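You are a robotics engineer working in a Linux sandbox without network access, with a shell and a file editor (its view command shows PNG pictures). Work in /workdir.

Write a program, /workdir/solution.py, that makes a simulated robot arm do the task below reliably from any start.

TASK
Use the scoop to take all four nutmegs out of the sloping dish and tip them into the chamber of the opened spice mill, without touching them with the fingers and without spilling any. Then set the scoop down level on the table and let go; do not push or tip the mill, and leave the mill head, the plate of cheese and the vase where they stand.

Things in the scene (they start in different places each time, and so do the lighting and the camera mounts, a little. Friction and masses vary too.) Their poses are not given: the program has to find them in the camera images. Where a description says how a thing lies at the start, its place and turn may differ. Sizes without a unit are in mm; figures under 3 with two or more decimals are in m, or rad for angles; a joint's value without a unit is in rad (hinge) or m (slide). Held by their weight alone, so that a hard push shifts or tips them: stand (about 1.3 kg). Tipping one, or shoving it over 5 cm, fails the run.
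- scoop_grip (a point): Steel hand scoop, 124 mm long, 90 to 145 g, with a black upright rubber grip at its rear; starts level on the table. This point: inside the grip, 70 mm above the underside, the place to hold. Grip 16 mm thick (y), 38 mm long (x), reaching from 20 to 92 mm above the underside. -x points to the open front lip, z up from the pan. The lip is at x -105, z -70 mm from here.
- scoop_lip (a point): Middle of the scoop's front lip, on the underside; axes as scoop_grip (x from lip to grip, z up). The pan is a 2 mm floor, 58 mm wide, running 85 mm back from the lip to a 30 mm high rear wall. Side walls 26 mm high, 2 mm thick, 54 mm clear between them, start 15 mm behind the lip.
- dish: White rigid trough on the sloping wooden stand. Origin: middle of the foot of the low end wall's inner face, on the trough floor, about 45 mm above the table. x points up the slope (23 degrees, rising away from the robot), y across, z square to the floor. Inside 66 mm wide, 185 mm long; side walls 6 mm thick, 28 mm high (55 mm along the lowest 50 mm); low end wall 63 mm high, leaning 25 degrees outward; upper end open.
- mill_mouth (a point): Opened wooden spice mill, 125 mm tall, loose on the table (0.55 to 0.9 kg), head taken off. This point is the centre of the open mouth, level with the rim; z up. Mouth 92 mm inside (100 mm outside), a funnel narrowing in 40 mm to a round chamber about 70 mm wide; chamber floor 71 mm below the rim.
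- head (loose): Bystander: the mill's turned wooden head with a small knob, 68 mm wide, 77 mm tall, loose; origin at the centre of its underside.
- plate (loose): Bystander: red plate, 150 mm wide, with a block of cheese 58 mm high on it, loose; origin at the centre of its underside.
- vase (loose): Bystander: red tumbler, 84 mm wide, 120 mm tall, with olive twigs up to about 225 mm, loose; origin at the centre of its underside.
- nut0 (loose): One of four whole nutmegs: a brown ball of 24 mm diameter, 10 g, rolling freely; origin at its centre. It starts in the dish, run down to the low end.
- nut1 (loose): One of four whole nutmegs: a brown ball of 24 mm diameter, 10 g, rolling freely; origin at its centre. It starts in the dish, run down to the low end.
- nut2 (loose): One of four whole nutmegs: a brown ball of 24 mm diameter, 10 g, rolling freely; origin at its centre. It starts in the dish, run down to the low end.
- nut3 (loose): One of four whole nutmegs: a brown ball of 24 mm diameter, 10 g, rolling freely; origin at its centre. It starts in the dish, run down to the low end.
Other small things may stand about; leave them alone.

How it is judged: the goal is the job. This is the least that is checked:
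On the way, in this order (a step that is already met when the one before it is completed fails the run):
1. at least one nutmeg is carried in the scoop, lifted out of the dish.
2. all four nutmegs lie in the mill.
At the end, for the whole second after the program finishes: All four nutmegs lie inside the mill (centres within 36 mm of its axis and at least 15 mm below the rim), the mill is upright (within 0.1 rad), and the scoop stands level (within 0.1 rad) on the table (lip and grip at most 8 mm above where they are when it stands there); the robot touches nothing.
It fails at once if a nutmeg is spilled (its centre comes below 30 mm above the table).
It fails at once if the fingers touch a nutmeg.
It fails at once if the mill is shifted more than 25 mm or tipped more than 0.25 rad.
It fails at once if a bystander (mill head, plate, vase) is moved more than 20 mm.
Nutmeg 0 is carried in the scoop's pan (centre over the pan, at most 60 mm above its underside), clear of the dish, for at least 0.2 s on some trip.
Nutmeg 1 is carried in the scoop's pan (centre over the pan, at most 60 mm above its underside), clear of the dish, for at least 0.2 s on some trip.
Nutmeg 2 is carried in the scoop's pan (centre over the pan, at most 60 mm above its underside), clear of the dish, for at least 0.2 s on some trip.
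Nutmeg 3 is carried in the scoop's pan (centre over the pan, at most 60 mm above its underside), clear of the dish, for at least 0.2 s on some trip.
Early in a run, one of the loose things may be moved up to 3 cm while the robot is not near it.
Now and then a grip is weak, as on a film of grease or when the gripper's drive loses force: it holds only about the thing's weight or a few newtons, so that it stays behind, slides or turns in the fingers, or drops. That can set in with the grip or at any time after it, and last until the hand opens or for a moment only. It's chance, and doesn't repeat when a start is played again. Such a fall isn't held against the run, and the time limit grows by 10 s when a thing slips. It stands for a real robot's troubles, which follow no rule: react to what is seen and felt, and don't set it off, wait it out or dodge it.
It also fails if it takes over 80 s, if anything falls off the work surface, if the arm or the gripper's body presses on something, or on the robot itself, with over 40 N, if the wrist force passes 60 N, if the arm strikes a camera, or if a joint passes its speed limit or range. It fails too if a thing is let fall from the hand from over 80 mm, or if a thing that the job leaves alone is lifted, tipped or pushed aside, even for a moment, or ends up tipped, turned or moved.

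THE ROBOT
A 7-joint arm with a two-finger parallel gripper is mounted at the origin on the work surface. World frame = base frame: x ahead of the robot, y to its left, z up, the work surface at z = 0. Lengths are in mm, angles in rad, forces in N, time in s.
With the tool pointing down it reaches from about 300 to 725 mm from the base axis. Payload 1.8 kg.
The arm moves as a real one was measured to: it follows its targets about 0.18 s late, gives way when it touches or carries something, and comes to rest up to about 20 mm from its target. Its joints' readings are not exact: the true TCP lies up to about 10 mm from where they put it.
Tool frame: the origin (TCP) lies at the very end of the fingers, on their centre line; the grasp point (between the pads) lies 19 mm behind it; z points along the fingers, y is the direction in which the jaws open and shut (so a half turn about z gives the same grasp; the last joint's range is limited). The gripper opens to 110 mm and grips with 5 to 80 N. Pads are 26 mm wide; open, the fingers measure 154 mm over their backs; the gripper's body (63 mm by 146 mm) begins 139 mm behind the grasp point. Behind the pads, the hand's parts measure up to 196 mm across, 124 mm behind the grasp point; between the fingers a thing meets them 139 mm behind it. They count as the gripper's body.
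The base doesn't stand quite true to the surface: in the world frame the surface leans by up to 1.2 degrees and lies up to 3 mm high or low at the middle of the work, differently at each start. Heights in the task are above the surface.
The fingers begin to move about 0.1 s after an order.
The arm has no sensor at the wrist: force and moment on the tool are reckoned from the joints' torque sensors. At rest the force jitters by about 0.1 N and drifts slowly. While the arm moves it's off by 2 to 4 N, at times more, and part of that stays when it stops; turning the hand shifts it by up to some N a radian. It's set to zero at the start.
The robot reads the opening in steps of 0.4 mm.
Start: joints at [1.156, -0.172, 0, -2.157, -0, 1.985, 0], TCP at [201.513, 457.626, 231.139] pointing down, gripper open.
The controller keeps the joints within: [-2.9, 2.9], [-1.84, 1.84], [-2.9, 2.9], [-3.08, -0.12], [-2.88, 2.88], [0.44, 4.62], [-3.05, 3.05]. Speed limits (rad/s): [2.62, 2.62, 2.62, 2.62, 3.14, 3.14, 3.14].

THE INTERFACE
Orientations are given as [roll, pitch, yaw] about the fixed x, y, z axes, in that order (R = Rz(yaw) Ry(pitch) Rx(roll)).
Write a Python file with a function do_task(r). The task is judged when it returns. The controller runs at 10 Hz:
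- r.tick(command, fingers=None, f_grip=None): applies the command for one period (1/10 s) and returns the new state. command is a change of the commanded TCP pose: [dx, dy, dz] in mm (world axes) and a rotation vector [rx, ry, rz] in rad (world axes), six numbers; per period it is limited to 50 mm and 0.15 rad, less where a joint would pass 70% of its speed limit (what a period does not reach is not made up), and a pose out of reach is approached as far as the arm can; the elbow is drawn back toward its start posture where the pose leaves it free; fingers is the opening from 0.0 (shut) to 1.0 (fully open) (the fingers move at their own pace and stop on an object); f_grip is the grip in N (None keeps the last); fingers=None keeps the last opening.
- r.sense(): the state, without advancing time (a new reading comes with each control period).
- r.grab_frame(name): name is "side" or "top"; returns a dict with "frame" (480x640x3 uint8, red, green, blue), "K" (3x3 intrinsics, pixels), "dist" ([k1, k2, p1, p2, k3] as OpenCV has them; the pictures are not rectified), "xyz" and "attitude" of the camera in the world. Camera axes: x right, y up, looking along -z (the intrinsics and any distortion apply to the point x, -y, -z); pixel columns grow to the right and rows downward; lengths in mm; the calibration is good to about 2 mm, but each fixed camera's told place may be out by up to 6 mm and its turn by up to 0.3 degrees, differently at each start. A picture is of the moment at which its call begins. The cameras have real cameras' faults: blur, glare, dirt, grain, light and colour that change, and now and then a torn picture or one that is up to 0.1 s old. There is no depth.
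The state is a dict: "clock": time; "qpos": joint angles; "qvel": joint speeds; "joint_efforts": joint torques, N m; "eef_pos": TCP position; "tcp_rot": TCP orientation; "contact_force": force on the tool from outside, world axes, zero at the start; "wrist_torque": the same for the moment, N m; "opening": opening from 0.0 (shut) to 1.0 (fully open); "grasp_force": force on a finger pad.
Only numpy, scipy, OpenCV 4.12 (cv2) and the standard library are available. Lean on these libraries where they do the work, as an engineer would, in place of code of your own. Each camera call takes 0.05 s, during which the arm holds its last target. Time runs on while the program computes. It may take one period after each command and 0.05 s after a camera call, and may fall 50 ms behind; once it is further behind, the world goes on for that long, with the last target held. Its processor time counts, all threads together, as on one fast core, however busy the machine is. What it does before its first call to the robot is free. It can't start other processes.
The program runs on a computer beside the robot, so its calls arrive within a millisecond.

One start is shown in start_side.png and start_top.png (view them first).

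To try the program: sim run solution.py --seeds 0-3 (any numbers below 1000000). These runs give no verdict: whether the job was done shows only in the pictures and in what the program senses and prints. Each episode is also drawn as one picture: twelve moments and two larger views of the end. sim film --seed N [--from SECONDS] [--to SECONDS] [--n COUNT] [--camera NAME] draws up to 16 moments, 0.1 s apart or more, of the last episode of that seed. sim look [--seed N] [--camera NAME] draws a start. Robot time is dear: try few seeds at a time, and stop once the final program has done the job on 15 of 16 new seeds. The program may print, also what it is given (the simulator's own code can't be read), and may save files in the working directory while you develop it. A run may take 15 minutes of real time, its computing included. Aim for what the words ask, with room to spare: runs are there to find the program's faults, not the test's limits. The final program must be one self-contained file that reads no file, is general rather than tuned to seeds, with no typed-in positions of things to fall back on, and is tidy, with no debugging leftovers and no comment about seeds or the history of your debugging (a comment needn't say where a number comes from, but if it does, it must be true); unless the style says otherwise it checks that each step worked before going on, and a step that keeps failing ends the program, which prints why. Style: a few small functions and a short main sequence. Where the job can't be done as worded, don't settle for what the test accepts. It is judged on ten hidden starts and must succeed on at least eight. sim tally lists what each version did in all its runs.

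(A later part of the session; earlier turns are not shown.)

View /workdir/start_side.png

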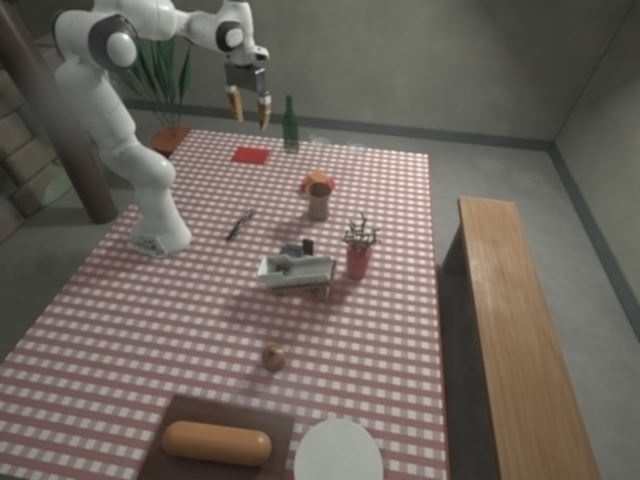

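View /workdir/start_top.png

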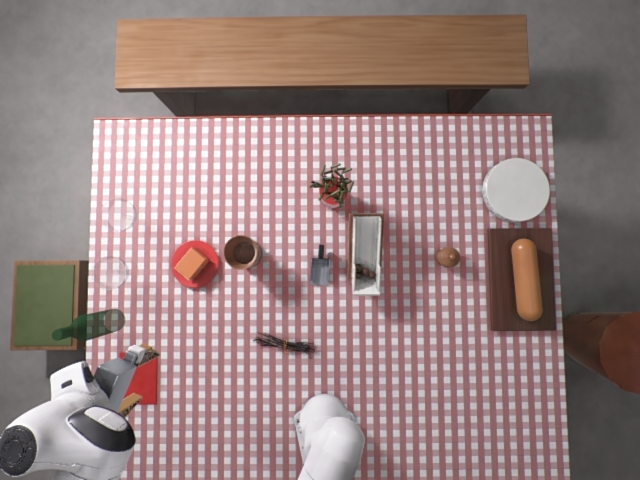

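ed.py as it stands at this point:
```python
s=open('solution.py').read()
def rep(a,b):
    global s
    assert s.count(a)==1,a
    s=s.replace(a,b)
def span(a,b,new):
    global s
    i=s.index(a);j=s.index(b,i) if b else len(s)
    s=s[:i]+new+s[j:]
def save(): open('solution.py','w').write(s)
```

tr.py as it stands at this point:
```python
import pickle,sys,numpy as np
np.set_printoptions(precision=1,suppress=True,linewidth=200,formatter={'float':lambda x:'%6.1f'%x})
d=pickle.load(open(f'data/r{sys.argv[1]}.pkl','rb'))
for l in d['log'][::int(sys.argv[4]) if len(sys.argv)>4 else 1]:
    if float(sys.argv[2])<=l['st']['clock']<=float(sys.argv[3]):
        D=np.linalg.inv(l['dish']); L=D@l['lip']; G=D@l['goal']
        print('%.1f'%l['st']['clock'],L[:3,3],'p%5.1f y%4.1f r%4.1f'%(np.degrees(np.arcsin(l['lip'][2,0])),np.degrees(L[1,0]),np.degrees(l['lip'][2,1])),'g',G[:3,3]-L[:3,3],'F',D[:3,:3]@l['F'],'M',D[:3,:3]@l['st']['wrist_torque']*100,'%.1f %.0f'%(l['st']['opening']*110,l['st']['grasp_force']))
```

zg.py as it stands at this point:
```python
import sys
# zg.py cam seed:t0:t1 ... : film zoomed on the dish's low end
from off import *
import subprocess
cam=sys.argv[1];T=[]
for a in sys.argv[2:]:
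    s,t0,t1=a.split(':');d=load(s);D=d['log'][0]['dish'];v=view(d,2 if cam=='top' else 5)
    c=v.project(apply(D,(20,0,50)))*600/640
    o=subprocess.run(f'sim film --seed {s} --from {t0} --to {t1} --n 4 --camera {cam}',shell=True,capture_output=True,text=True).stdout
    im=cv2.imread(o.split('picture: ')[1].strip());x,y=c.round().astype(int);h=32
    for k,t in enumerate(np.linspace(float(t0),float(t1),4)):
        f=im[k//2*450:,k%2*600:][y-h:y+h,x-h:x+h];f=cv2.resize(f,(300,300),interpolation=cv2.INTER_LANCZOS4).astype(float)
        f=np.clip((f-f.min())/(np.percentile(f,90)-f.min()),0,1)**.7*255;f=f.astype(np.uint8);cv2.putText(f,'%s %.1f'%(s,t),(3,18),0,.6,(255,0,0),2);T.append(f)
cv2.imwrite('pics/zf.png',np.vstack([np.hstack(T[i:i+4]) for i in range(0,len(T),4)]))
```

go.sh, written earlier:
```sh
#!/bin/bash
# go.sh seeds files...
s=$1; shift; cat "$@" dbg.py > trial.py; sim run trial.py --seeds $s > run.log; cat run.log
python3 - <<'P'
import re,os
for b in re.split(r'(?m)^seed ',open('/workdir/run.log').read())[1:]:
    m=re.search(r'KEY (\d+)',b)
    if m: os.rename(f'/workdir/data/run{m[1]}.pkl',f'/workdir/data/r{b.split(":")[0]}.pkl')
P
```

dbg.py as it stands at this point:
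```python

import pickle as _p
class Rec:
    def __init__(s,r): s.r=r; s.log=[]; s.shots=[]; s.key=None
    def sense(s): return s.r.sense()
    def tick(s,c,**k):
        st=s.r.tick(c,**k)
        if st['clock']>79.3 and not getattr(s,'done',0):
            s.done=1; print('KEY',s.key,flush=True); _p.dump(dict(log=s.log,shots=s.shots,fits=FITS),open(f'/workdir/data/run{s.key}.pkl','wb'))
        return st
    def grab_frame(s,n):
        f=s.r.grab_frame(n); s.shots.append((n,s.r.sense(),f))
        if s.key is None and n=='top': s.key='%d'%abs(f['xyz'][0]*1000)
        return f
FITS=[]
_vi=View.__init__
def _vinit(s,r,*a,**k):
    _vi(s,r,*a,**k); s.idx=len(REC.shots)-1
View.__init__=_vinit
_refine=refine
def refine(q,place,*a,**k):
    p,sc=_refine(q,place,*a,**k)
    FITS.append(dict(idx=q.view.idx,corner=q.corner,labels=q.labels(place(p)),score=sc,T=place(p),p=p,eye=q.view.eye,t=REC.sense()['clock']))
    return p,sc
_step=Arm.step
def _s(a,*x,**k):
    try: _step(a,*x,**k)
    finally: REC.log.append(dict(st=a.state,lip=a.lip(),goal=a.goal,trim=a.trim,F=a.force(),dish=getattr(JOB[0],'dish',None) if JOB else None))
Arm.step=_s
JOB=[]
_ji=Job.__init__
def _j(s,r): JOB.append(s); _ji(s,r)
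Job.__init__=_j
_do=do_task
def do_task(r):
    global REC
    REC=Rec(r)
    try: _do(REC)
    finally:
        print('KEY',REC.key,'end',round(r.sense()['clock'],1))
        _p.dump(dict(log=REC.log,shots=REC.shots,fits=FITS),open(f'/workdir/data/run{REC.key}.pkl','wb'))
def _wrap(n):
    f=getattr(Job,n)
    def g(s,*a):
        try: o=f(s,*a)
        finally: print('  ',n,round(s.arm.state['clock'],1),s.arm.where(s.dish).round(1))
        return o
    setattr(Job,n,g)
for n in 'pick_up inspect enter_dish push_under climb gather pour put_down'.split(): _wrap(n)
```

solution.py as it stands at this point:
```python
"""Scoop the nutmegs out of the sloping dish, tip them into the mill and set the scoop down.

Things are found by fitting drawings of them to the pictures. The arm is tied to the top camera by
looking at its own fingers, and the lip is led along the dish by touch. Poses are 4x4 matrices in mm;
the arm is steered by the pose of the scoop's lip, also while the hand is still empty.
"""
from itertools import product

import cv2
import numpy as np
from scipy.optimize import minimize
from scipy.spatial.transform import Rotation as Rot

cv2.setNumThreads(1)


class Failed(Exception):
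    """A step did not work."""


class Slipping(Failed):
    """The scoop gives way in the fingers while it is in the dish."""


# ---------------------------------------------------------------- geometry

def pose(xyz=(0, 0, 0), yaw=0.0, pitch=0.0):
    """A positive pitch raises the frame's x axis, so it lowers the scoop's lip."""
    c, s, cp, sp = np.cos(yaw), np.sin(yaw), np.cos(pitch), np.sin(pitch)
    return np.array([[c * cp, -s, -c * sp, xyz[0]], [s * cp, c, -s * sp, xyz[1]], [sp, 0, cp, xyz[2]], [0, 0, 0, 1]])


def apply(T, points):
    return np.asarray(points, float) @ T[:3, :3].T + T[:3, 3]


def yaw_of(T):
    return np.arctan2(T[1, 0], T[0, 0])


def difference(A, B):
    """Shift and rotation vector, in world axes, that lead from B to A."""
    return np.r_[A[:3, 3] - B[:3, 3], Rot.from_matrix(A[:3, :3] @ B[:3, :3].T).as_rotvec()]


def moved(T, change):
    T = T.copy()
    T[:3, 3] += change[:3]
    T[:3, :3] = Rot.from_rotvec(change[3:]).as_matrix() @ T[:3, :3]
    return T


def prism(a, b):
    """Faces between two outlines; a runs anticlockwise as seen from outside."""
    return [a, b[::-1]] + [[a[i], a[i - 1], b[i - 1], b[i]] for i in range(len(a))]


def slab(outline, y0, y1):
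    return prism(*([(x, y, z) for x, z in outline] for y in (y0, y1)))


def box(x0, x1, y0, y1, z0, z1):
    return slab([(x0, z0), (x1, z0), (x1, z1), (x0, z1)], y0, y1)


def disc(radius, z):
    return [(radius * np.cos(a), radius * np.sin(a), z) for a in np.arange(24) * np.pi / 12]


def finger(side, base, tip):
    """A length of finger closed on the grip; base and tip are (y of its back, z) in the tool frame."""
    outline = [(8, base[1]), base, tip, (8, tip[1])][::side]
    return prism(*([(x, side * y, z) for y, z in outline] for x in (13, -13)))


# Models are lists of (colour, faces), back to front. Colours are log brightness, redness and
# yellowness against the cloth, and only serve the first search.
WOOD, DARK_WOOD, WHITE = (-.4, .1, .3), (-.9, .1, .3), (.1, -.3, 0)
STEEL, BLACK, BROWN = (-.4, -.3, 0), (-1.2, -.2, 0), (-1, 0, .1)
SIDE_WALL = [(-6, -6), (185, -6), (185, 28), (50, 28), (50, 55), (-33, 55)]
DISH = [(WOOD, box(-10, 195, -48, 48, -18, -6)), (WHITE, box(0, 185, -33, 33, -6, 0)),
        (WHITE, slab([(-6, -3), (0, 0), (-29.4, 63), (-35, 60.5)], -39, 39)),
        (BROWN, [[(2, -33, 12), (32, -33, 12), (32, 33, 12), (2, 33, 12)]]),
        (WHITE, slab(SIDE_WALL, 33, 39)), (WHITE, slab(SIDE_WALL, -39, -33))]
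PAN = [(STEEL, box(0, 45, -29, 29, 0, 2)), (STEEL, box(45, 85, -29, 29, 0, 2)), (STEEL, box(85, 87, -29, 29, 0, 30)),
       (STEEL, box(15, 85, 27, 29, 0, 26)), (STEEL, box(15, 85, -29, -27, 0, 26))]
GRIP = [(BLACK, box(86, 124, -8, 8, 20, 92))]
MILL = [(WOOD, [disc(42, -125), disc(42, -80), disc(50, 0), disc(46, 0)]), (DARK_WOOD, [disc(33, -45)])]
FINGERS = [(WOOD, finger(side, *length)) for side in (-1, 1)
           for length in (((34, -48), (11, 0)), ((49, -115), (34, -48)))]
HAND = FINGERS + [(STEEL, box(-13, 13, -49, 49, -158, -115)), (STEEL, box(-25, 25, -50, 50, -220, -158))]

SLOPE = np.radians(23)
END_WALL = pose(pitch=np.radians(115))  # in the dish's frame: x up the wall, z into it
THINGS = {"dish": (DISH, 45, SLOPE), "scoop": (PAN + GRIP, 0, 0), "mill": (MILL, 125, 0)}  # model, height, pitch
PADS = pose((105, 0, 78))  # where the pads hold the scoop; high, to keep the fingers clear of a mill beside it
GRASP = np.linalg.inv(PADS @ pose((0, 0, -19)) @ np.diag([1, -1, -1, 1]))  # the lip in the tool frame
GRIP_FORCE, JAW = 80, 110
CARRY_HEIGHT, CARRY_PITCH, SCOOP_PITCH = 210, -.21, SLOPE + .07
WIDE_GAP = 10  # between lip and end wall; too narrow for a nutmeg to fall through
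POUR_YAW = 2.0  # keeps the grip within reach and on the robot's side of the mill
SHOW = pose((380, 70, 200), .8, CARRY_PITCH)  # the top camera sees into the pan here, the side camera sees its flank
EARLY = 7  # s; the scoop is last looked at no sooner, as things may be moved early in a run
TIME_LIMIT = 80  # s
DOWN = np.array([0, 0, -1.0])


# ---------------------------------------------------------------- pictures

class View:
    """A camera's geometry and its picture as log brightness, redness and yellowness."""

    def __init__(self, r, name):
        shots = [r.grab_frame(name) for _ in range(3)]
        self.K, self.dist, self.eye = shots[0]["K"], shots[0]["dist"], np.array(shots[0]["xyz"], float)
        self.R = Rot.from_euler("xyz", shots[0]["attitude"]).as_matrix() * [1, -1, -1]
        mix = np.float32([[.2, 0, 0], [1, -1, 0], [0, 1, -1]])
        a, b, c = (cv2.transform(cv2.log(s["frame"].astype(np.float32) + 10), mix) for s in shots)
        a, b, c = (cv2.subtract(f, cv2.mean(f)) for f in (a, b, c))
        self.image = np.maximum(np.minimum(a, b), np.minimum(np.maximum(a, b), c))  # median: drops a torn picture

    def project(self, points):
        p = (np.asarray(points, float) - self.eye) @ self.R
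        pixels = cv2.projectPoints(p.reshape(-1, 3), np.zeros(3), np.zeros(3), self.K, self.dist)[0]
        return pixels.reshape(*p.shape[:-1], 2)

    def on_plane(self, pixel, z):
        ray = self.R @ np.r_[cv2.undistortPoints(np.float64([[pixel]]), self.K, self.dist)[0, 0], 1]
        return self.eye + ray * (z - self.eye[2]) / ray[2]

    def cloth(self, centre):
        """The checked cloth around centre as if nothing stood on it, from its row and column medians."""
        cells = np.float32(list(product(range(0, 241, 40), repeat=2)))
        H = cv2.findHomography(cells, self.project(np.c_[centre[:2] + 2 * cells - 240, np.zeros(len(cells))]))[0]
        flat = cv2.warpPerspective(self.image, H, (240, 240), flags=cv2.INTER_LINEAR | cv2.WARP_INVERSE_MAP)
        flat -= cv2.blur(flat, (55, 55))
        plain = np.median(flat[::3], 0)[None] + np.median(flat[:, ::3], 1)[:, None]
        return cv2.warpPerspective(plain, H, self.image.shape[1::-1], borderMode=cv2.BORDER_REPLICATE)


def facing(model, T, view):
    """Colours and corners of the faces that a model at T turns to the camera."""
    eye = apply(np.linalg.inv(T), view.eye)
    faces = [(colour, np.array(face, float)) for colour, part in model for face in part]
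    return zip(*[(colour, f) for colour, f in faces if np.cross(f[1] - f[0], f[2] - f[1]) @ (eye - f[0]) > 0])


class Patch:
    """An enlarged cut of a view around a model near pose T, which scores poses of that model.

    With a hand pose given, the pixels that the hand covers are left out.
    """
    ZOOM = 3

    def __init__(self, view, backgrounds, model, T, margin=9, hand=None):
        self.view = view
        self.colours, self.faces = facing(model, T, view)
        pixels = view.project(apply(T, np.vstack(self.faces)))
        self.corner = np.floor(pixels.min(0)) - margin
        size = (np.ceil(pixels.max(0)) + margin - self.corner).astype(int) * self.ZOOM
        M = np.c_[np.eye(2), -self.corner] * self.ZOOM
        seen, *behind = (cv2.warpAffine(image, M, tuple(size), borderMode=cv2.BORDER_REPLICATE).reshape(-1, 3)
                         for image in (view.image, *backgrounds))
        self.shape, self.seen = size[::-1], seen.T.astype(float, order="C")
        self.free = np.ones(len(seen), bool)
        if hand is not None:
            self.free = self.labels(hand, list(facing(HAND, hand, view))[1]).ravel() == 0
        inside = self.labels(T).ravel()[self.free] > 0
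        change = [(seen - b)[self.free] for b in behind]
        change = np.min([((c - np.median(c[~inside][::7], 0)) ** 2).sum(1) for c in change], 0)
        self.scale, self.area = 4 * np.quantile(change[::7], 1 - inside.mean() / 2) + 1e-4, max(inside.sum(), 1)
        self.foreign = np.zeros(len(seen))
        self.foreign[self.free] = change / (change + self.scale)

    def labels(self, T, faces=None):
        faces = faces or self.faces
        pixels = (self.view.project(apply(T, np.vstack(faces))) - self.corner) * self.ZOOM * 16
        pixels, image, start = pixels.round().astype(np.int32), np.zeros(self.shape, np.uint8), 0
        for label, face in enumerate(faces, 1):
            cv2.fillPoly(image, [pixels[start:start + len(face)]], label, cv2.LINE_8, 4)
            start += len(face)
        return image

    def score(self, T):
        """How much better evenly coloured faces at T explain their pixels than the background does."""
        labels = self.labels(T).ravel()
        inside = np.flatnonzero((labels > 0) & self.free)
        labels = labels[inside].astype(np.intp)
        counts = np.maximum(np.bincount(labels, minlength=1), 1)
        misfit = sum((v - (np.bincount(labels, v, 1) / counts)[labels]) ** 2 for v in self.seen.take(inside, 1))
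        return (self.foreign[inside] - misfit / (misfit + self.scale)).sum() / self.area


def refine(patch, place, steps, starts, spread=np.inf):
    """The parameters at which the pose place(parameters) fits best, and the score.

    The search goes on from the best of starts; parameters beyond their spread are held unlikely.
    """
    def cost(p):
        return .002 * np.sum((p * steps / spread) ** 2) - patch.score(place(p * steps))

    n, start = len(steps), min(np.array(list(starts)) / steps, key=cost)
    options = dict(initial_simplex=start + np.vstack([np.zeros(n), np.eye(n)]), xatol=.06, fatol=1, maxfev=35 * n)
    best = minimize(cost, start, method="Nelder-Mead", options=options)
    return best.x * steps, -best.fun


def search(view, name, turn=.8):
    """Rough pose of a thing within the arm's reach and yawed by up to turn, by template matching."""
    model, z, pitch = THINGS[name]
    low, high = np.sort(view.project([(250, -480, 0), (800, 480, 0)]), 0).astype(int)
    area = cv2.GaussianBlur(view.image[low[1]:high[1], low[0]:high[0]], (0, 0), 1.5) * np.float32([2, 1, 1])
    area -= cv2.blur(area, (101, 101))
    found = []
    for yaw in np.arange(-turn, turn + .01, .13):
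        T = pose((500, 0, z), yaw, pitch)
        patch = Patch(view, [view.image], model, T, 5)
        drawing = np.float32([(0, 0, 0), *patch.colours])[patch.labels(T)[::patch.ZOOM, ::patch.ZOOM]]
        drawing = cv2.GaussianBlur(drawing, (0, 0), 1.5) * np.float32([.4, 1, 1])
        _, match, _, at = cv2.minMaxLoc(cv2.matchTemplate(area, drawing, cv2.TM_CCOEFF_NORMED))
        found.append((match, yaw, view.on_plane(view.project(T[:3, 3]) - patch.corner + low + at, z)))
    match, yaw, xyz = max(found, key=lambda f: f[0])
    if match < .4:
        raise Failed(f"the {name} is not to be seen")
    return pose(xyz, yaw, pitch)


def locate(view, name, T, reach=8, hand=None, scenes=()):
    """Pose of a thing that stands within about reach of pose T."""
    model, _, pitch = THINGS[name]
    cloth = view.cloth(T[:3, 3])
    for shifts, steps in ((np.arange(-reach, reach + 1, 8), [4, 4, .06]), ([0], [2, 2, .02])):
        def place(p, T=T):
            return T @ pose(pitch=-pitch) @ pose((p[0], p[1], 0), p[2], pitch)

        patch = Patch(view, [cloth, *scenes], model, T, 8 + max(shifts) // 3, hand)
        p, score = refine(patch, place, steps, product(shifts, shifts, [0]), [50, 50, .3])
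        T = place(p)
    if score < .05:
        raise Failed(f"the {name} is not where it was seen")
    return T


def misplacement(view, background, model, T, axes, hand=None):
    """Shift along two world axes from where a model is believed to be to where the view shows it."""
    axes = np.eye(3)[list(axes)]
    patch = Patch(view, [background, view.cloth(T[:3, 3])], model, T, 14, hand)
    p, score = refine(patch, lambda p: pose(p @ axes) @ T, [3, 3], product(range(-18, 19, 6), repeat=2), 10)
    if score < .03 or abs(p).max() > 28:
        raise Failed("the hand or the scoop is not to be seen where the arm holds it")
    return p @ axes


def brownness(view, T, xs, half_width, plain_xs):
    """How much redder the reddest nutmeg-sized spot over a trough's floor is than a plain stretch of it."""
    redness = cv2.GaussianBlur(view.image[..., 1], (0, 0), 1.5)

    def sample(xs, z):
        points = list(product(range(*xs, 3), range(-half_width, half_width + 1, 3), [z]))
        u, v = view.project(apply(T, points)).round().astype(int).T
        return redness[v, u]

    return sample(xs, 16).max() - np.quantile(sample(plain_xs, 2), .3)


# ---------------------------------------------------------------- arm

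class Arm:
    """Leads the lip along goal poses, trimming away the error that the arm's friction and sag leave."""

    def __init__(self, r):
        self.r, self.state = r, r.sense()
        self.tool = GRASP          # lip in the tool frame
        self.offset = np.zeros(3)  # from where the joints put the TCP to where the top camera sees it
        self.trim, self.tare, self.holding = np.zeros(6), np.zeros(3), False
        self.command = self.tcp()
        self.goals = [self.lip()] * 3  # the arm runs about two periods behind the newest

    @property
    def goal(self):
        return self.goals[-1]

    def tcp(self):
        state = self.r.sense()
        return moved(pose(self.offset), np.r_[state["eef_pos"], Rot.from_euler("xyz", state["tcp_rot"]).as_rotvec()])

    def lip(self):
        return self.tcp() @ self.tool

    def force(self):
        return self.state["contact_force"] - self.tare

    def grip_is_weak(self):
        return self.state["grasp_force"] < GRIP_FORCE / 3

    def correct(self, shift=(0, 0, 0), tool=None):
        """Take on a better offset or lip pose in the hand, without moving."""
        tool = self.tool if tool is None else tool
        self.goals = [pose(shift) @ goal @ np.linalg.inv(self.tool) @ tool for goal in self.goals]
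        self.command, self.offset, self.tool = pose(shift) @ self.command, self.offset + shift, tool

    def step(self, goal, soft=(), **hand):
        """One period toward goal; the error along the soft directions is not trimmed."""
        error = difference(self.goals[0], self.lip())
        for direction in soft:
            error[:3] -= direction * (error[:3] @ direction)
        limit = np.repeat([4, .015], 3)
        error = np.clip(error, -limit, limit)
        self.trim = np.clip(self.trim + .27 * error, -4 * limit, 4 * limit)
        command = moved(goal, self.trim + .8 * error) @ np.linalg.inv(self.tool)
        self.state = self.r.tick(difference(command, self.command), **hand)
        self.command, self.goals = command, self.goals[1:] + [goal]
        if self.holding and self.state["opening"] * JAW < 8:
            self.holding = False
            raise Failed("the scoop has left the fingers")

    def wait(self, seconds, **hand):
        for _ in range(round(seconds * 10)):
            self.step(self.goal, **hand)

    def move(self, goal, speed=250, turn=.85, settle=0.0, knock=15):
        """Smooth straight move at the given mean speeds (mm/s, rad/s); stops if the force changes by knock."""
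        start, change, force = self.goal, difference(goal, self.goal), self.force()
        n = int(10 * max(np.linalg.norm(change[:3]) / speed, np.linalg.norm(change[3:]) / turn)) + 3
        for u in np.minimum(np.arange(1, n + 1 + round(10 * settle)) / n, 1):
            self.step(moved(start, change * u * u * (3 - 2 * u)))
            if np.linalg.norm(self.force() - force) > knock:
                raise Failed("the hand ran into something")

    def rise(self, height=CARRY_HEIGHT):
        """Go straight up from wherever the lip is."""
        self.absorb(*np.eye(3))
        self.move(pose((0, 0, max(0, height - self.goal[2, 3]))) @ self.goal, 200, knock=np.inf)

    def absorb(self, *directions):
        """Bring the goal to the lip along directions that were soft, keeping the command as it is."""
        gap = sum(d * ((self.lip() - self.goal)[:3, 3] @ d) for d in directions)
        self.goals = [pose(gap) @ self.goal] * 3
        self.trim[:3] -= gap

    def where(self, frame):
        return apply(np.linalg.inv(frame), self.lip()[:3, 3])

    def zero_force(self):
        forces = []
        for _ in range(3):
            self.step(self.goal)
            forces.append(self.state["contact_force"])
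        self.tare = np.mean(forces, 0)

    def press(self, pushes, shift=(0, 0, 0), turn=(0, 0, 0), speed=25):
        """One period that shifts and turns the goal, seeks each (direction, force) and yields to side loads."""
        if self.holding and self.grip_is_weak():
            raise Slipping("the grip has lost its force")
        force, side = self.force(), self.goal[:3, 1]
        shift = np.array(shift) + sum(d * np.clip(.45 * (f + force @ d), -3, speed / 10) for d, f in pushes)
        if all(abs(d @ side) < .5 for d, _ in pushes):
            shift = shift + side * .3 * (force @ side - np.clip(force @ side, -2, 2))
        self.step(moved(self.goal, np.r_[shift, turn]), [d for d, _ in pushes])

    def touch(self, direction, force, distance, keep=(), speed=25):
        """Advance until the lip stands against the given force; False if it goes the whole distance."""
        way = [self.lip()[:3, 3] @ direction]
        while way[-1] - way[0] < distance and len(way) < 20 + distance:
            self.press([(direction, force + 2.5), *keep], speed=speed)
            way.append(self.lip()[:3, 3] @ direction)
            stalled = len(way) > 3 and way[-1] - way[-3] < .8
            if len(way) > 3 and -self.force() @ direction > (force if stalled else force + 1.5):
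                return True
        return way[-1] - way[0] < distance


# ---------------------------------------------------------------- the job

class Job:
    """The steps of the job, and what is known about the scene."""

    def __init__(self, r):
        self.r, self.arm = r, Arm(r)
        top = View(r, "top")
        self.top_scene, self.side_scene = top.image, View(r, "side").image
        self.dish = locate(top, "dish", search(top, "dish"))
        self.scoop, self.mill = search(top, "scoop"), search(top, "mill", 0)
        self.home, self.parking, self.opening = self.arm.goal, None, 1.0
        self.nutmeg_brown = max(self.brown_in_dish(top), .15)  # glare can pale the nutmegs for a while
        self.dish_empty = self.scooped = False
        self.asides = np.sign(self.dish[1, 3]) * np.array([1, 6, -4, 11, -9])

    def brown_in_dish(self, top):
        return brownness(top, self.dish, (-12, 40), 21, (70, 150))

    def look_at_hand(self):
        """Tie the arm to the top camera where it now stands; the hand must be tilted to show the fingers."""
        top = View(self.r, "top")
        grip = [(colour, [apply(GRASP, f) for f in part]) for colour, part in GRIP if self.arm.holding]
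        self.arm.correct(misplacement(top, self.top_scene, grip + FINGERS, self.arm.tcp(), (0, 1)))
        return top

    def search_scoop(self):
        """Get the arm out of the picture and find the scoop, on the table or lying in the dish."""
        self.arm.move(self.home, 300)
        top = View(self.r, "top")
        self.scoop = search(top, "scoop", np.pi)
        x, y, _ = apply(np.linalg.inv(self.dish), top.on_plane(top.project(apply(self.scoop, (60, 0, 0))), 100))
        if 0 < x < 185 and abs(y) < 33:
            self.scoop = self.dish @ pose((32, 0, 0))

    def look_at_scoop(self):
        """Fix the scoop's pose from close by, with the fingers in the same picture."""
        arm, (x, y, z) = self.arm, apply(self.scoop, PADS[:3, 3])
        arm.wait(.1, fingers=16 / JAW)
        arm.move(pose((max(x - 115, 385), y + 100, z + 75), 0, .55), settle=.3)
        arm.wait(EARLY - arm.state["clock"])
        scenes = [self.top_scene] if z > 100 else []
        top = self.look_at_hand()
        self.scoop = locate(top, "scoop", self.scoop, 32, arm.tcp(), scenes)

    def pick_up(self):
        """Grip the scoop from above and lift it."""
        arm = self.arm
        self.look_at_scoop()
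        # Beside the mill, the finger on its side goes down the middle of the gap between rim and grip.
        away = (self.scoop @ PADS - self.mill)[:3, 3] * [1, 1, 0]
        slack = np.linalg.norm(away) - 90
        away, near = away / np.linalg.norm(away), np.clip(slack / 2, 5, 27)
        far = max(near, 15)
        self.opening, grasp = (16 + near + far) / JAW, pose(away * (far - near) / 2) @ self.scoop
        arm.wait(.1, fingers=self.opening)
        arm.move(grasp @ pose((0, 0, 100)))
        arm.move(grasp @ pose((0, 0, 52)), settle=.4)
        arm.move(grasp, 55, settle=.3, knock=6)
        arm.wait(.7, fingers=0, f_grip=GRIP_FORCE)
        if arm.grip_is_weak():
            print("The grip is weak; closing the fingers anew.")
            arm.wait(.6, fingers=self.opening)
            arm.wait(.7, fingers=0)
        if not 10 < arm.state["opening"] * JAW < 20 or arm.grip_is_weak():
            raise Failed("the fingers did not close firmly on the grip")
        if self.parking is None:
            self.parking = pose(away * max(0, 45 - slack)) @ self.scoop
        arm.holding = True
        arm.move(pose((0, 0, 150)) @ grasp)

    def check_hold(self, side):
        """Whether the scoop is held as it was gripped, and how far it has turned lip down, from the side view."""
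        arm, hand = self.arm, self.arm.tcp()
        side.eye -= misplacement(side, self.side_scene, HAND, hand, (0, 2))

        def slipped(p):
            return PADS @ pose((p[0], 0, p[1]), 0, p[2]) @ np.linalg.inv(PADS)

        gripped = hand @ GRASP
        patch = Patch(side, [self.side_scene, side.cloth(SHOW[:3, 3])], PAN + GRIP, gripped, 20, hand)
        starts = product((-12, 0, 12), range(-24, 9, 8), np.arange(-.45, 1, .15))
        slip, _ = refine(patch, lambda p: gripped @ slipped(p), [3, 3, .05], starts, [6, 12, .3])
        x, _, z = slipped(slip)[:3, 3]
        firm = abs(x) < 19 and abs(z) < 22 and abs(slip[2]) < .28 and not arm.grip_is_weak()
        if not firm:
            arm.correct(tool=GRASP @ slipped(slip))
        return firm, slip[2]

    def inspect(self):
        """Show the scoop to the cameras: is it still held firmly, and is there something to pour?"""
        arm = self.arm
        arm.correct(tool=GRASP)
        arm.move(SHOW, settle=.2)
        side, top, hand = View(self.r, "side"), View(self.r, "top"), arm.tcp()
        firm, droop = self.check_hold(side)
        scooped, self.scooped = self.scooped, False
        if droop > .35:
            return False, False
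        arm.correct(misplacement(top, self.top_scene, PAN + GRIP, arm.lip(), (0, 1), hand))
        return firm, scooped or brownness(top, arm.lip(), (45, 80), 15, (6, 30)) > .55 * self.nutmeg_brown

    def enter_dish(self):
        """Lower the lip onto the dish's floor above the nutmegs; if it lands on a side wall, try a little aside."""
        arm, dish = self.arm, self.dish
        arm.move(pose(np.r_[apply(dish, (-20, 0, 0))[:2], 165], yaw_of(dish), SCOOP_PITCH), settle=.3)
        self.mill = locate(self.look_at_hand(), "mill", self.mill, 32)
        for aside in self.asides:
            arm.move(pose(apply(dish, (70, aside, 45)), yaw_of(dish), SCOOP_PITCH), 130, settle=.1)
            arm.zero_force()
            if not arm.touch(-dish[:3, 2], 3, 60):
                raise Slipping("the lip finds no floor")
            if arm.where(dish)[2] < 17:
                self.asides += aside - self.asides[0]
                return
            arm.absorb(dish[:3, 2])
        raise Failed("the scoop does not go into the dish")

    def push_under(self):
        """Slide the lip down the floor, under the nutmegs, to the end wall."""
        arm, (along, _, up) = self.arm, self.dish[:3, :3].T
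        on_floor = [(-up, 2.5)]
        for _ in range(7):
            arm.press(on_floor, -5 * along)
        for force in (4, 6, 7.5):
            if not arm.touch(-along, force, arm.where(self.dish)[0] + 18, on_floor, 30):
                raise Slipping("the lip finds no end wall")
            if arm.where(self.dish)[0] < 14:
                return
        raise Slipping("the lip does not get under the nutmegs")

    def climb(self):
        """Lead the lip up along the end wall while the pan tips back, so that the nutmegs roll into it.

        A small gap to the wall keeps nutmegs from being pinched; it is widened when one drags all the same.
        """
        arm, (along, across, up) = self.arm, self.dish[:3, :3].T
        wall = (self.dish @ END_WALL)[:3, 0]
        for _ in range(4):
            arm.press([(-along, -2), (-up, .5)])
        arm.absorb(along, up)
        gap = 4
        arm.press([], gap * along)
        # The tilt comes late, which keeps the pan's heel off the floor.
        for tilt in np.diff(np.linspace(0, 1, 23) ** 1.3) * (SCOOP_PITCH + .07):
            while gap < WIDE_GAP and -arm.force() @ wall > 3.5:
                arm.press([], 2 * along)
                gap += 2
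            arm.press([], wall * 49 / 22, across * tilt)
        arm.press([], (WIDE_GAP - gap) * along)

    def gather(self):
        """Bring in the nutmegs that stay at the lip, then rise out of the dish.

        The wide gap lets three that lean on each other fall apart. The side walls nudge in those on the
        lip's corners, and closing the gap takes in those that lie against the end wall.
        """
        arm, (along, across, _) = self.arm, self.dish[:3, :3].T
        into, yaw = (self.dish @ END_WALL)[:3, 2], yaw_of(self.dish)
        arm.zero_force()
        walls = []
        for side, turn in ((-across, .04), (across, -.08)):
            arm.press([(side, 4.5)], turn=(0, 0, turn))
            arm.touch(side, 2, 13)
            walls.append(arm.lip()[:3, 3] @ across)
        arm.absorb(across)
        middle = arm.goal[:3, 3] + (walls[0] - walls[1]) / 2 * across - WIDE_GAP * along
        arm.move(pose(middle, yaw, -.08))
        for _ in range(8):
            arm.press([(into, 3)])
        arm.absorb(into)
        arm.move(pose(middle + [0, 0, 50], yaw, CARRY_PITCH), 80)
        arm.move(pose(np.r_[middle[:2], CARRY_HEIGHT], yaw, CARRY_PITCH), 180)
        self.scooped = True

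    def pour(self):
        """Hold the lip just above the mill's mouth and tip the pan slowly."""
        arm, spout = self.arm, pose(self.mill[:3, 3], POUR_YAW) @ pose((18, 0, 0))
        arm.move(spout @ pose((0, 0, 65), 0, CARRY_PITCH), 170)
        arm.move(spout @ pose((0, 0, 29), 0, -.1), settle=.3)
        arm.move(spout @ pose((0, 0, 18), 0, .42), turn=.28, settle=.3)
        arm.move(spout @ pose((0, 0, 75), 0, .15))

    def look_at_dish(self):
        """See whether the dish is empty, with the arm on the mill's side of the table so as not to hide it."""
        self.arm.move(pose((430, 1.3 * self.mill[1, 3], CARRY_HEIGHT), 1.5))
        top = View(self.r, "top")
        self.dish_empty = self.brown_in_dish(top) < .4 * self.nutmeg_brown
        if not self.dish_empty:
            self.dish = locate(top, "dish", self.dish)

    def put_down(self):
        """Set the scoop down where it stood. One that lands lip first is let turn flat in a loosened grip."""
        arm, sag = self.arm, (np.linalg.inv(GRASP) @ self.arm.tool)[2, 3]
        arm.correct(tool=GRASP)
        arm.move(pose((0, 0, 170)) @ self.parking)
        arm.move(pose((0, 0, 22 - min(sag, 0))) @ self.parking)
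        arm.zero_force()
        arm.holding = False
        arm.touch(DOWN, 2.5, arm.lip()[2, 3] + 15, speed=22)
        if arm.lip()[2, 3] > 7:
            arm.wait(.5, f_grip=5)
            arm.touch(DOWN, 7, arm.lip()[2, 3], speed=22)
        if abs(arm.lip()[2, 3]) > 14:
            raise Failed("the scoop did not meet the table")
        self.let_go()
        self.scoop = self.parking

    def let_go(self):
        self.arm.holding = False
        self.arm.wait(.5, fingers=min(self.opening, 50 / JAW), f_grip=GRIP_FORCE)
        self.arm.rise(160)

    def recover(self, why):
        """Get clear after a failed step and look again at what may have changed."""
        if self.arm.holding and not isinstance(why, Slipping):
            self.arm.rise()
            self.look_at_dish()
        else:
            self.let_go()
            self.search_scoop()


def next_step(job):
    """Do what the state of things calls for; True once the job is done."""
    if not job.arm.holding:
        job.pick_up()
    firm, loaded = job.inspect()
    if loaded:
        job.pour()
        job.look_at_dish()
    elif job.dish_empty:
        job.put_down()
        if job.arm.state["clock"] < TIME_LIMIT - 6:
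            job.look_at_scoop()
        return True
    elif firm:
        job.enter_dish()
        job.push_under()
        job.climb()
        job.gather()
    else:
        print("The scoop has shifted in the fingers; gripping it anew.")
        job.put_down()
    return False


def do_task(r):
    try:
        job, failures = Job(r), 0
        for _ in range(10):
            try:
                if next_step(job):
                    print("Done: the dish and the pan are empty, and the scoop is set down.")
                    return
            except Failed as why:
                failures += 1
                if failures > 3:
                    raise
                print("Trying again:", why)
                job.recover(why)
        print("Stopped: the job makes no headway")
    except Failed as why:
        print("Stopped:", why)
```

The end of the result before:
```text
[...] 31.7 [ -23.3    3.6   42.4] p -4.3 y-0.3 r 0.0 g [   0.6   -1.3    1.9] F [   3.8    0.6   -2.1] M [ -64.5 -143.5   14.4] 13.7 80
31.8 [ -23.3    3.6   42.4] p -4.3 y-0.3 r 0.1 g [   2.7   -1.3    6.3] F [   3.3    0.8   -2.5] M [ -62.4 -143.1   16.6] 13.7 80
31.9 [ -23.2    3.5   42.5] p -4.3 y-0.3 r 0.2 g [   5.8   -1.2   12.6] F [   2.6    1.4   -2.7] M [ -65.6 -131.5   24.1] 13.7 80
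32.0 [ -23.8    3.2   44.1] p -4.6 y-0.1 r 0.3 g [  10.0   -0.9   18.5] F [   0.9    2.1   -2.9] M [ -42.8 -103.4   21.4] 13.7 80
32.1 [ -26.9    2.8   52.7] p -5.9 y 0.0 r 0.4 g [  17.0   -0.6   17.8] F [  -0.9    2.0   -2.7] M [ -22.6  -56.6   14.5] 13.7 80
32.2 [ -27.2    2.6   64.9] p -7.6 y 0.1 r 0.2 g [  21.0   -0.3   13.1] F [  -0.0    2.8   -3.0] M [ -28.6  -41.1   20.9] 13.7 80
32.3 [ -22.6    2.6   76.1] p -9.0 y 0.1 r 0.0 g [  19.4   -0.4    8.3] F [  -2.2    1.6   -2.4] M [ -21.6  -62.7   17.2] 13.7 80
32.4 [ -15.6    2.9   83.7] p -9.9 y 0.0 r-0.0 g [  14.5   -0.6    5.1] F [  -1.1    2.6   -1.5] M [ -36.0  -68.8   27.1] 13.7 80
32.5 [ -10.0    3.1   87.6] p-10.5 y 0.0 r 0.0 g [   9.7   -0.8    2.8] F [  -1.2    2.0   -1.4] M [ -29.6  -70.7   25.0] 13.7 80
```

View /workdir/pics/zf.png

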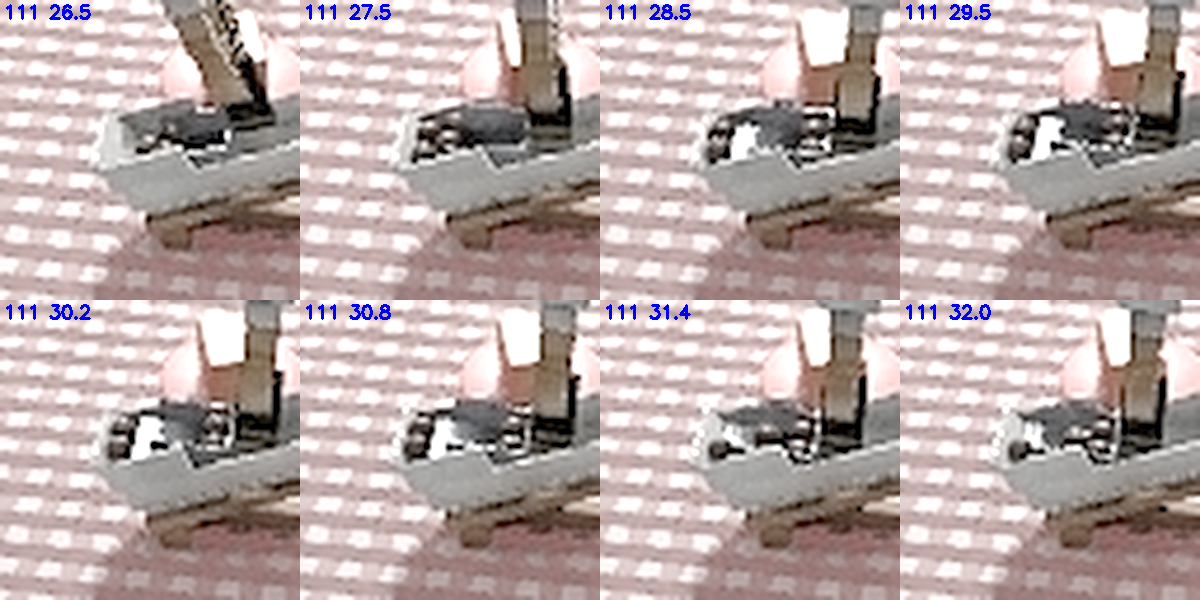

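```bash
cd /workdir && python3 - <<'E'
from ed import *
rep("WIDE_GAP = 10  # between lip and end wall; too narrow for a nutmeg to fall through\n","")
span("    def climb(self):","    def pour(self)",'''    def climb(self):
        """Lead the lip up along the end wall while the pan tips back; returns the gap left to the wall.

        The gap keeps nutmegs from being pinched, and lets three that lean on each other fall apart.
        """
        arm, (along, across, up) = self.arm, self.dish[:3, :3].T
        wall, gap = (self.dish @ END_WALL)[:3, 0], 6
        for _ in range(4):
            arm.press([(-along, -2), (-up, .5)])
        arm.absorb(along, up)
        arm.press([], gap * along)
        # The tilt comes late, which keeps the pan's heel off the floor.
        for tilt in np.diff(np.linspace(0, 1, 23) ** 1.3) * (SCOOP_PITCH + .07):
            if gap < 9 and -arm.force() @ wall > 3.5:  # a nutmeg drags on the dish all the same
                arm.press([], 1.5 * along)
                gap += 1.5
            arm.press([], wall * 49 / 22, across * tilt)
        return gap

    def gather(self, gap):
        """Nudge nutmegs off the lip's corners with the side walls, then close the gap to take in the rest."""
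        arm, (along, across, _) = self.arm, self.dish[:3, :3].T
        into = (self.dish @ END_WALL)[:3, 2]
        arm.zero_force()
        walls = []
        for side, turn in ((-across, .04), (across, -.08)):
            arm.press([(side, 4.5)], turn=(0, 0, turn))
            arm.touch(side, 2, 13)
            walls.append(arm.lip()[:3, 3] @ across)
        arm.release(across)
        middle = arm.goal[:3, 3] + (walls[0] - walls[1]) / 2 * across
        arm.move(pose(middle - (gap + 2) * along, yaw_of(self.dish), -.07))
        for _ in range(8):
            arm.press([(into, 3)])
        arm.release(into)

    def leave_dish(self):
        """Draw off square to the end wall first, so that a nutmeg left at the lip drops back inside the dish."""
        arm, yaw = self.arm, yaw_of(self.dish)
        clear = arm.goal[:3, 3] - 35 * (self.dish @ END_WALL)[:3, 2]
        arm.move(pose(clear, yaw, -.11), 70)
        arm.move(pose(np.r_[clear[:2], CARRY_HEIGHT], yaw, CARRY_PITCH), 140)
        self.scooped = True

''')
rep('''        job.climb()
        job.gather()
''','''        job.gather(job.climb())
        job.leave_dish()
''')
rep('''    def where(self''','''    def release(self, direction):
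        """Stop pushing along a direction that was soft."""
        self.absorb(direction)
        self.trim[:3] -= direction * (self.trim[:3] @ direction)

    def where(self''')
span("    def pick_up(self):","        far = max(near",'''    def room_at_grip(self):
        """Spare room for a finger between the grip and the nearer of mill and dish, and the way away from it."""
        pads = (self.scoop @ PADS)[:3, 3]
        away = (pads - self.mill[:3, 3]) * [1, 1, 0]
        rooms = [(np.linalg.norm(away) - 90, away / np.linalg.norm(away))]
        y = apply(np.linalg.inv(self.dish), pads)[1]
        if abs(y) > 39:
            rooms.append((abs(y) - 82, np.sign(y) * self.dish[:3, 1]))
        return min(rooms, key=lambda room: room[0])

    def pick_up(self):
        """Grip the scoop from above and lift it; where room is short, a finger goes down the middle of the gap."""
        arm = self.arm
        self.look_at_scoop()
        slack, away = self.room_at_grip()
        near = np.clip(slack / 2, 5, 27)
''')
rep("keep the fingers clear of a mill beside it","keep the fingers clear of things beside it")
save()
E
sed -i "s/climb gather pour/climb gather leave_dish pour/; s/        try: o=f(s,\*a)/        try: o=f(s,*a)/" dbg.py
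cat >> dbg.py <<'E'
_rg=Job.room_at_grip
def _r(s):
    o=_rg(s); print('   room',round(o[0],1)); return o
Job.room_at_grip=_r
E
for s in 114 111 7; do ./go.sh $s solution.py | grep -v drawn; done; python3 tr.py 111 26.5 34 2;  python3 zg.py side 111:27:30 111:30.5:32.6 7:26.5:29.5 7:30:32.1
```

View /workdir/pics/zf.png

```text
seed 114: ran (81.88 s, 1.12 s of it while the program computed)
  peaks (forces smoothed over 0.04 s; joint_speed as a share of its limit): {'wrist_N': 8.99, 'joint_speed': 0.53}
  printed:
       room 5.4
       pick_up 12.2 [ 64.6 123.5  65.8]
       inspect 13.9 [ 54.2 268.  145.8]
       enter_dish 24.9 [71.2  4.4 -7. ]
       push_under 27.7 [ 4.3  3.2 -9.9]
       climb 30.4 [-7.7  3.  30.6]
       gather 34.4 [-10.1   0.9  35.3]
       leave_dish 36.2 [ 57.5   3.6 147. ]
       inspect 37.7 [ 43.3 251.2 150.5]
       pour 43.5 [236.2 317.3  46.1]
       inspect 45.9 [ 46.1 262.5 149.5]
       enter_dish 52.2 [68.9  3.7 -9.1]
       push_under 55.3 [ 2.2  4.  -7.1]
       climb 58.0 [-10.4   2.8  33.2]
       gather 62.1 [-24.1   2.6  36.1]
       leave_dish 64.0 [ 47.1   2.7 151.3]
       inspect 65.5 [ 42.9 252.1 150.4]
       pour 71.3 [235.4 317.   45.7]
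       inspect 73.7 [ 46.1 263.1 148.6]
    KEY 452380
       put_down 80.6 [ 68.3 159.1  81.5]
    Done: the dish and the pan are empty, and the scoop is set down.
    KEY 452380 end 80.6
1 run
seed 111: ran (51.69 s, 0.79 s of it while the program computed)
  peaks (forces smoothed over 0.04 s; joint_speed as a share of its limit): {'wrist_N': 7.13, 'joint_speed': 0.47}
  printed:
       room 105.9
       pick_up 12.1 [ -31.3 -199.4  106.5]
       inspect 13.3 [   5.4 -143.1  163.3]
       enter_dish 21.1 [69.6  5.9 -0.9]
       push_under 24.8 [0.7 5.2 0. ]
       climb 27.5 [-10.4   1.8  39.6]
       gather 31.3 [-24.    2.7  43.5]
       leave_dish 33.0 [ 46.3   2.1 150.8]
       inspect 34.3 [  -2.7 -143.4  167.1]
       pour 40.3 [ 133.1 -395.7   96.1]
       inspect 43.1 [   7.2 -144.8  164.6]
       put_down 48.9 [ -26.  -203.2  122. ]
    Done: the dish and the pan are empty, and the scoop is set down.
    KEY 469406 end 50.4
1 run
seed 7: ran (50.23 s, 0.82 s of it while the program computed)
  peaks (forces smoothed over 0.04 s; joint_speed as a share of its limit): {'wrist_N': 6.5, 'joint_speed': 0.52}
  printed:
       room 45.7
       pick_up 12.1 [-44.9 136.3 112.9]
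       inspect 13.7 [-36.9 216.7 185.8]
       enter_dish 19.7 [68.8  1.2  0.6]
       push_under 23.2 [ 0.9 -0.4  0.5]
       climb 25.9 [-10.5  -0.9  41.6]
       gather 29.8 [-24.2  -1.6  46.3]
       leave_dish 31.5 [ 47.5  -1.3 152.8]
       inspect 33.0 [-45.6 201.9 189.4]
       pour 38.8 [ 99.6 394.2 106.2]
       inspect 41.2 [-40.  217.6 183. ]
       put_down 47.4 [-41.4 136.2 128.5]
    Done: the dish and the pan are empty, and the scoop is set down.
    KEY 413366 end 48.9
1 run
26.5 [  -4.2    3.0   19.0] p 16.0 y-0.2 r-0.1 g [  -0.2    2.0    5.2] F [  -0.6   -1.2   -0.6] M [  19.4   62.1   -1.8] 13.7 80
26.7 [  -4.8    3.8   23.9] p 13.0 y-0.0 r-0.2 g [  -1.5    1.1    4.3] F [  -1.3   -1.2   -0.5] M [   5.2   38.2   -0.4] 13.7 80
26.9 [  -4.9    3.3   27.8] p 10.0 y-0.1 r-0.2 g [  -3.3    1.6    4.4] F [   0.9   -0.9   -0.6] M [ -14.3   20.0    6.8] 13.7 80
27.1 [  -7.2    2.9   31.5] p  6.8 y-0.1 r-0.2 g [  -2.9    2.1    4.8] F [   0.5   -2.3   -0.0] M [ -31.0  -15.2   10.1] 13.7 80
27.3 [  -9.7    2.3   35.5] p  3.3 y 0.0 r-0.4 g [  -2.3    2.6    4.8] F [   1.4   -2.6    0.3] M [ -63.2  -36.5   27.6] 13.7 80
27.5 [ -10.4    1.8   39.6] p -0.1 y 0.0 r-0.5 g [  -3.4    2.6    4.7] F [   1.1   -2.1    0.4] M [ -88.8  -68.8   41.3] 13.7 80
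27.7 [ -11.0    1.5   41.8] p -3.1 y 0.1 r-0.4 g [  -2.8    2.9    2.6] F [   0.5   -4.5    1.2] M [ -91.2  -40.7   56.0] 13.7 80
27.9 [ -12.0    1.3   40.6] p -4.1 y 0.1 r-0.5 g [  -1.9    0.7    3.7] F [   0.6   -0.3   -1.1] M [-114.1  -74.3   67.4] 13.7 80
28.1 [ -11.7   -1.2   40.7] p -4.2 y 1.7 r-0.3 g [  -2.1   -0.8    3.6] F [  -0.4    0.6   -2.6] M [ -94.7 -101.8   52.8] 13.7 80
28.3 [ -11.6   -1.7   40.9] p -4.3 y 2.1 r-0.0 g [  -2.2   -3.4    3.5] F [  -0.6    1.5   -2.8] M [ -72.4  -85.3   40.6] 13.7 80
28.5 [ -11.5   -2.5   41.0] p -4.3 y 2.6 r 0.0 g [  -2.3   -5.2    3.4] F [  -1.0    1.9   -3.1] M [ -57.6  -58.2   36.2] 13.7 80
28.7 [ -11.6   -2.5   41.9] p -4.2 y 2.5 r 0.1 g [  -2.2   -3.9    2.4] F [  -0.3    2.6   -2.9] M [ -44.6  -69.1   28.7] 13.7 80
28.9 [ -13.0    0.8   45.6] p -4.4 y 0.2 r 0.6 g [  -0.9   -2.2   -1.2] F [  -0.6    3.8   -2.6] M [  -0.6  -43.7    2.0] 13.7 80
29.1 [ -13.2    2.5   47.0] p -4.3 y-0.7 r 0.6 g [  -0.6    1.1   -2.7] F [   0.4    1.0   -0.5] M [ -96.8  -21.7   64.8] 13.7 80
29.3 [ -13.6    3.8   46.8] p -4.3 y-1.5 r 0.4 g [  -0.2    4.5   -2.5] F [   1.4   -0.6   -0.5] M [-102.0  -43.8   95.4] 13.7 80
29.5 [ -13.9    4.1   46.5] p -4.2 y-1.6 r-0.1 g [   0.0    7.5   -2.2] F [   1.7   -0.8    0.6] M [-135.9  -56.5  122.7] 13.7 80
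29.7 [ -13.9    4.3   46.5] p -4.1 y-1.7 r-0.2 g [   0.1   10.6   -2.1] F [   1.9   -0.4    0.2] M [-133.4  -49.5  119.5] 13.7 80
29.9 [ -14.2    5.6   46.6] p -4.1 y-2.0 r-0.2 g [   0.4   12.9   -2.3] F [   2.0   -1.0   -0.0] M [-152.2  -63.8  125.6] 13.7 80
30.1 [ -14.4    6.4   46.7] p -4.1 y-2.2 r-0.2 g [   0.5   15.2   -2.3] F [   3.0   -1.8    0.4] M [-182.3  -65.4  140.9] 13.7 80
30.3 [ -14.5    6.7   46.7] p -4.1 y-2.2 r-0.2 g [  -1.5   -1.3   -2.4] F [   2.4   -2.2    0.4] M [-196.0  -82.4  144.3] 13.7 80
30.5 [ -18.8    2.7   43.8] p -4.5 y-2.6 r-0.3 g [  -3.0   -0.7    0.5] F [  -1.3    3.0   -1.5] M [  11.3  -44.9   -5.9] 13.7 80
30.7 [ -22.3    1.0   40.7] p -4.4 y-1.8 r-0.1 g [  -2.1    1.7    2.5] F [   0.4    3.0    0.4] M [  14.8  -50.3   -3.5] 13.7 80
30.9 [ -23.0    1.9   41.8] p -3.7 y-1.0 r 0.2 g [  -3.6    1.2    0.3] F [   1.7    2.6   -1.9] M [   6.2  -97.8    4.1] 13.7 80
31.1 [ -23.9    2.8   43.5] p -3.6 y-0.5 r 0.3 g [  -4.6    0.4   -2.2] F [   3.2    1.6   -2.0] M [ -14.8 -137.7   24.6] 13.7 80
31.3 [ -24.0    2.7   43.5] p -3.6 y-0.4 r 0.3 g [  -5.4    0.6   -2.6] F [   3.3    2.2   -1.8] M [  -4.1 -147.3    8.7] 13.7 80
31.5 [ -23.6    2.8   43.6] p -3.5 y-0.3 r 0.3 g [   6.0    0.5    2.7] F [  -0.3    2.5   -2.0] M [   8.7  -48.8   -0.5] 13.7 80
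31.7 [ -23.1    2.7   47.1] p -4.2 y-0.2 r 0.1 g [  18.4    0.7    5.3] F [  -1.9    3.4   -3.0] M [  -3.0  -26.1    4.5] 13.7 80
31.9 [ -14.7    2.2   55.4] p -5.5 y 0.1 r-0.3 g [  20.8    1.1    2.0] F [  -2.7    3.8   -1.8] M [ -48.4  -18.1   31.6] 13.7 80
32.1 [   1.8    2.0   57.8] p -5.7 y 0.0 r-0.3 g [   7.2    1.3    3.2] F [  -2.2    3.3   -1.4] M [ -25.3  -41.2   15.4] 13.7 80
32.3 [   9.0    2.0   61.5] p -6.3 y-0.1 r-0.2 g [   7.9    1.3   18.2] F [  -3.0    2.9   -3.4] M [ -20.3  -58.5   12.5] 13.7 80
32.5 [  15.9    3.9   78.7] p -7.8 y-0.1 r-0.1 g [  13.1   -0.6   29.4] F [  -2.2    3.9   -2.9] M [  12.3  -60.9   -9.2] 13.7 80
32.7 [  27.9    6.5  108.9] p -8.9 y-0.0 r 0.1 g [  13.1   -3.2   27.5] F [  -1.6    4.8   -1.9] M [  12.2  -60.8   -9.5] 13.7 80
32.9 [  40.8    3.2  141.1] p-10.4 y-0.0 r-0.0 g [   8.2    0.1   14.0] F [  -2.0    3.4   -1.2] M [  15.1  -63.5   -9.7] 13.7 80
33.1 [  50.5    2.3  154.1] p-11.5 y-0.1 r 0.1 g [  -1.5   -2.5    4.1] F [  -1.6    4.3   -0.5] M [   2.7  -77.1   -3.1] 13.7 80
33.3 [  51.0   -0.3  150.8] p-12.2 y 1.9 r 0.3 g [  -9.5  -23.8    8.8] F [  -1.8    3.7   -3.0] M [  14.6  -83.7  -10.5] 13.7 80
33.5 [  48.0  -15.0  154.2] p-12.6 y 8.2 r 1.1 g [ -18.2  -46.5    7.8] F [  -0.1    5.4   -2.9] M [  24.6  -88.3  -16.0] 13.7 80
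33.7 [  38.2  -54.2  163.2] p-13.1 y17.7 r 0.5 g [ -21.1  -47.3    1.2] F [  -0.4    4.0   -2.6] M [  26.7  -73.9  -12.2] 13.7 80
33.9 [  22.9  -94.0  170.3] p-13.1 y28.0 r 0.6 g [ -15.9  -39.5   -4.0] F [  -0.4    4.4   -1.9] M [  40.7  -66.3  -20.4] 13.7 80
```

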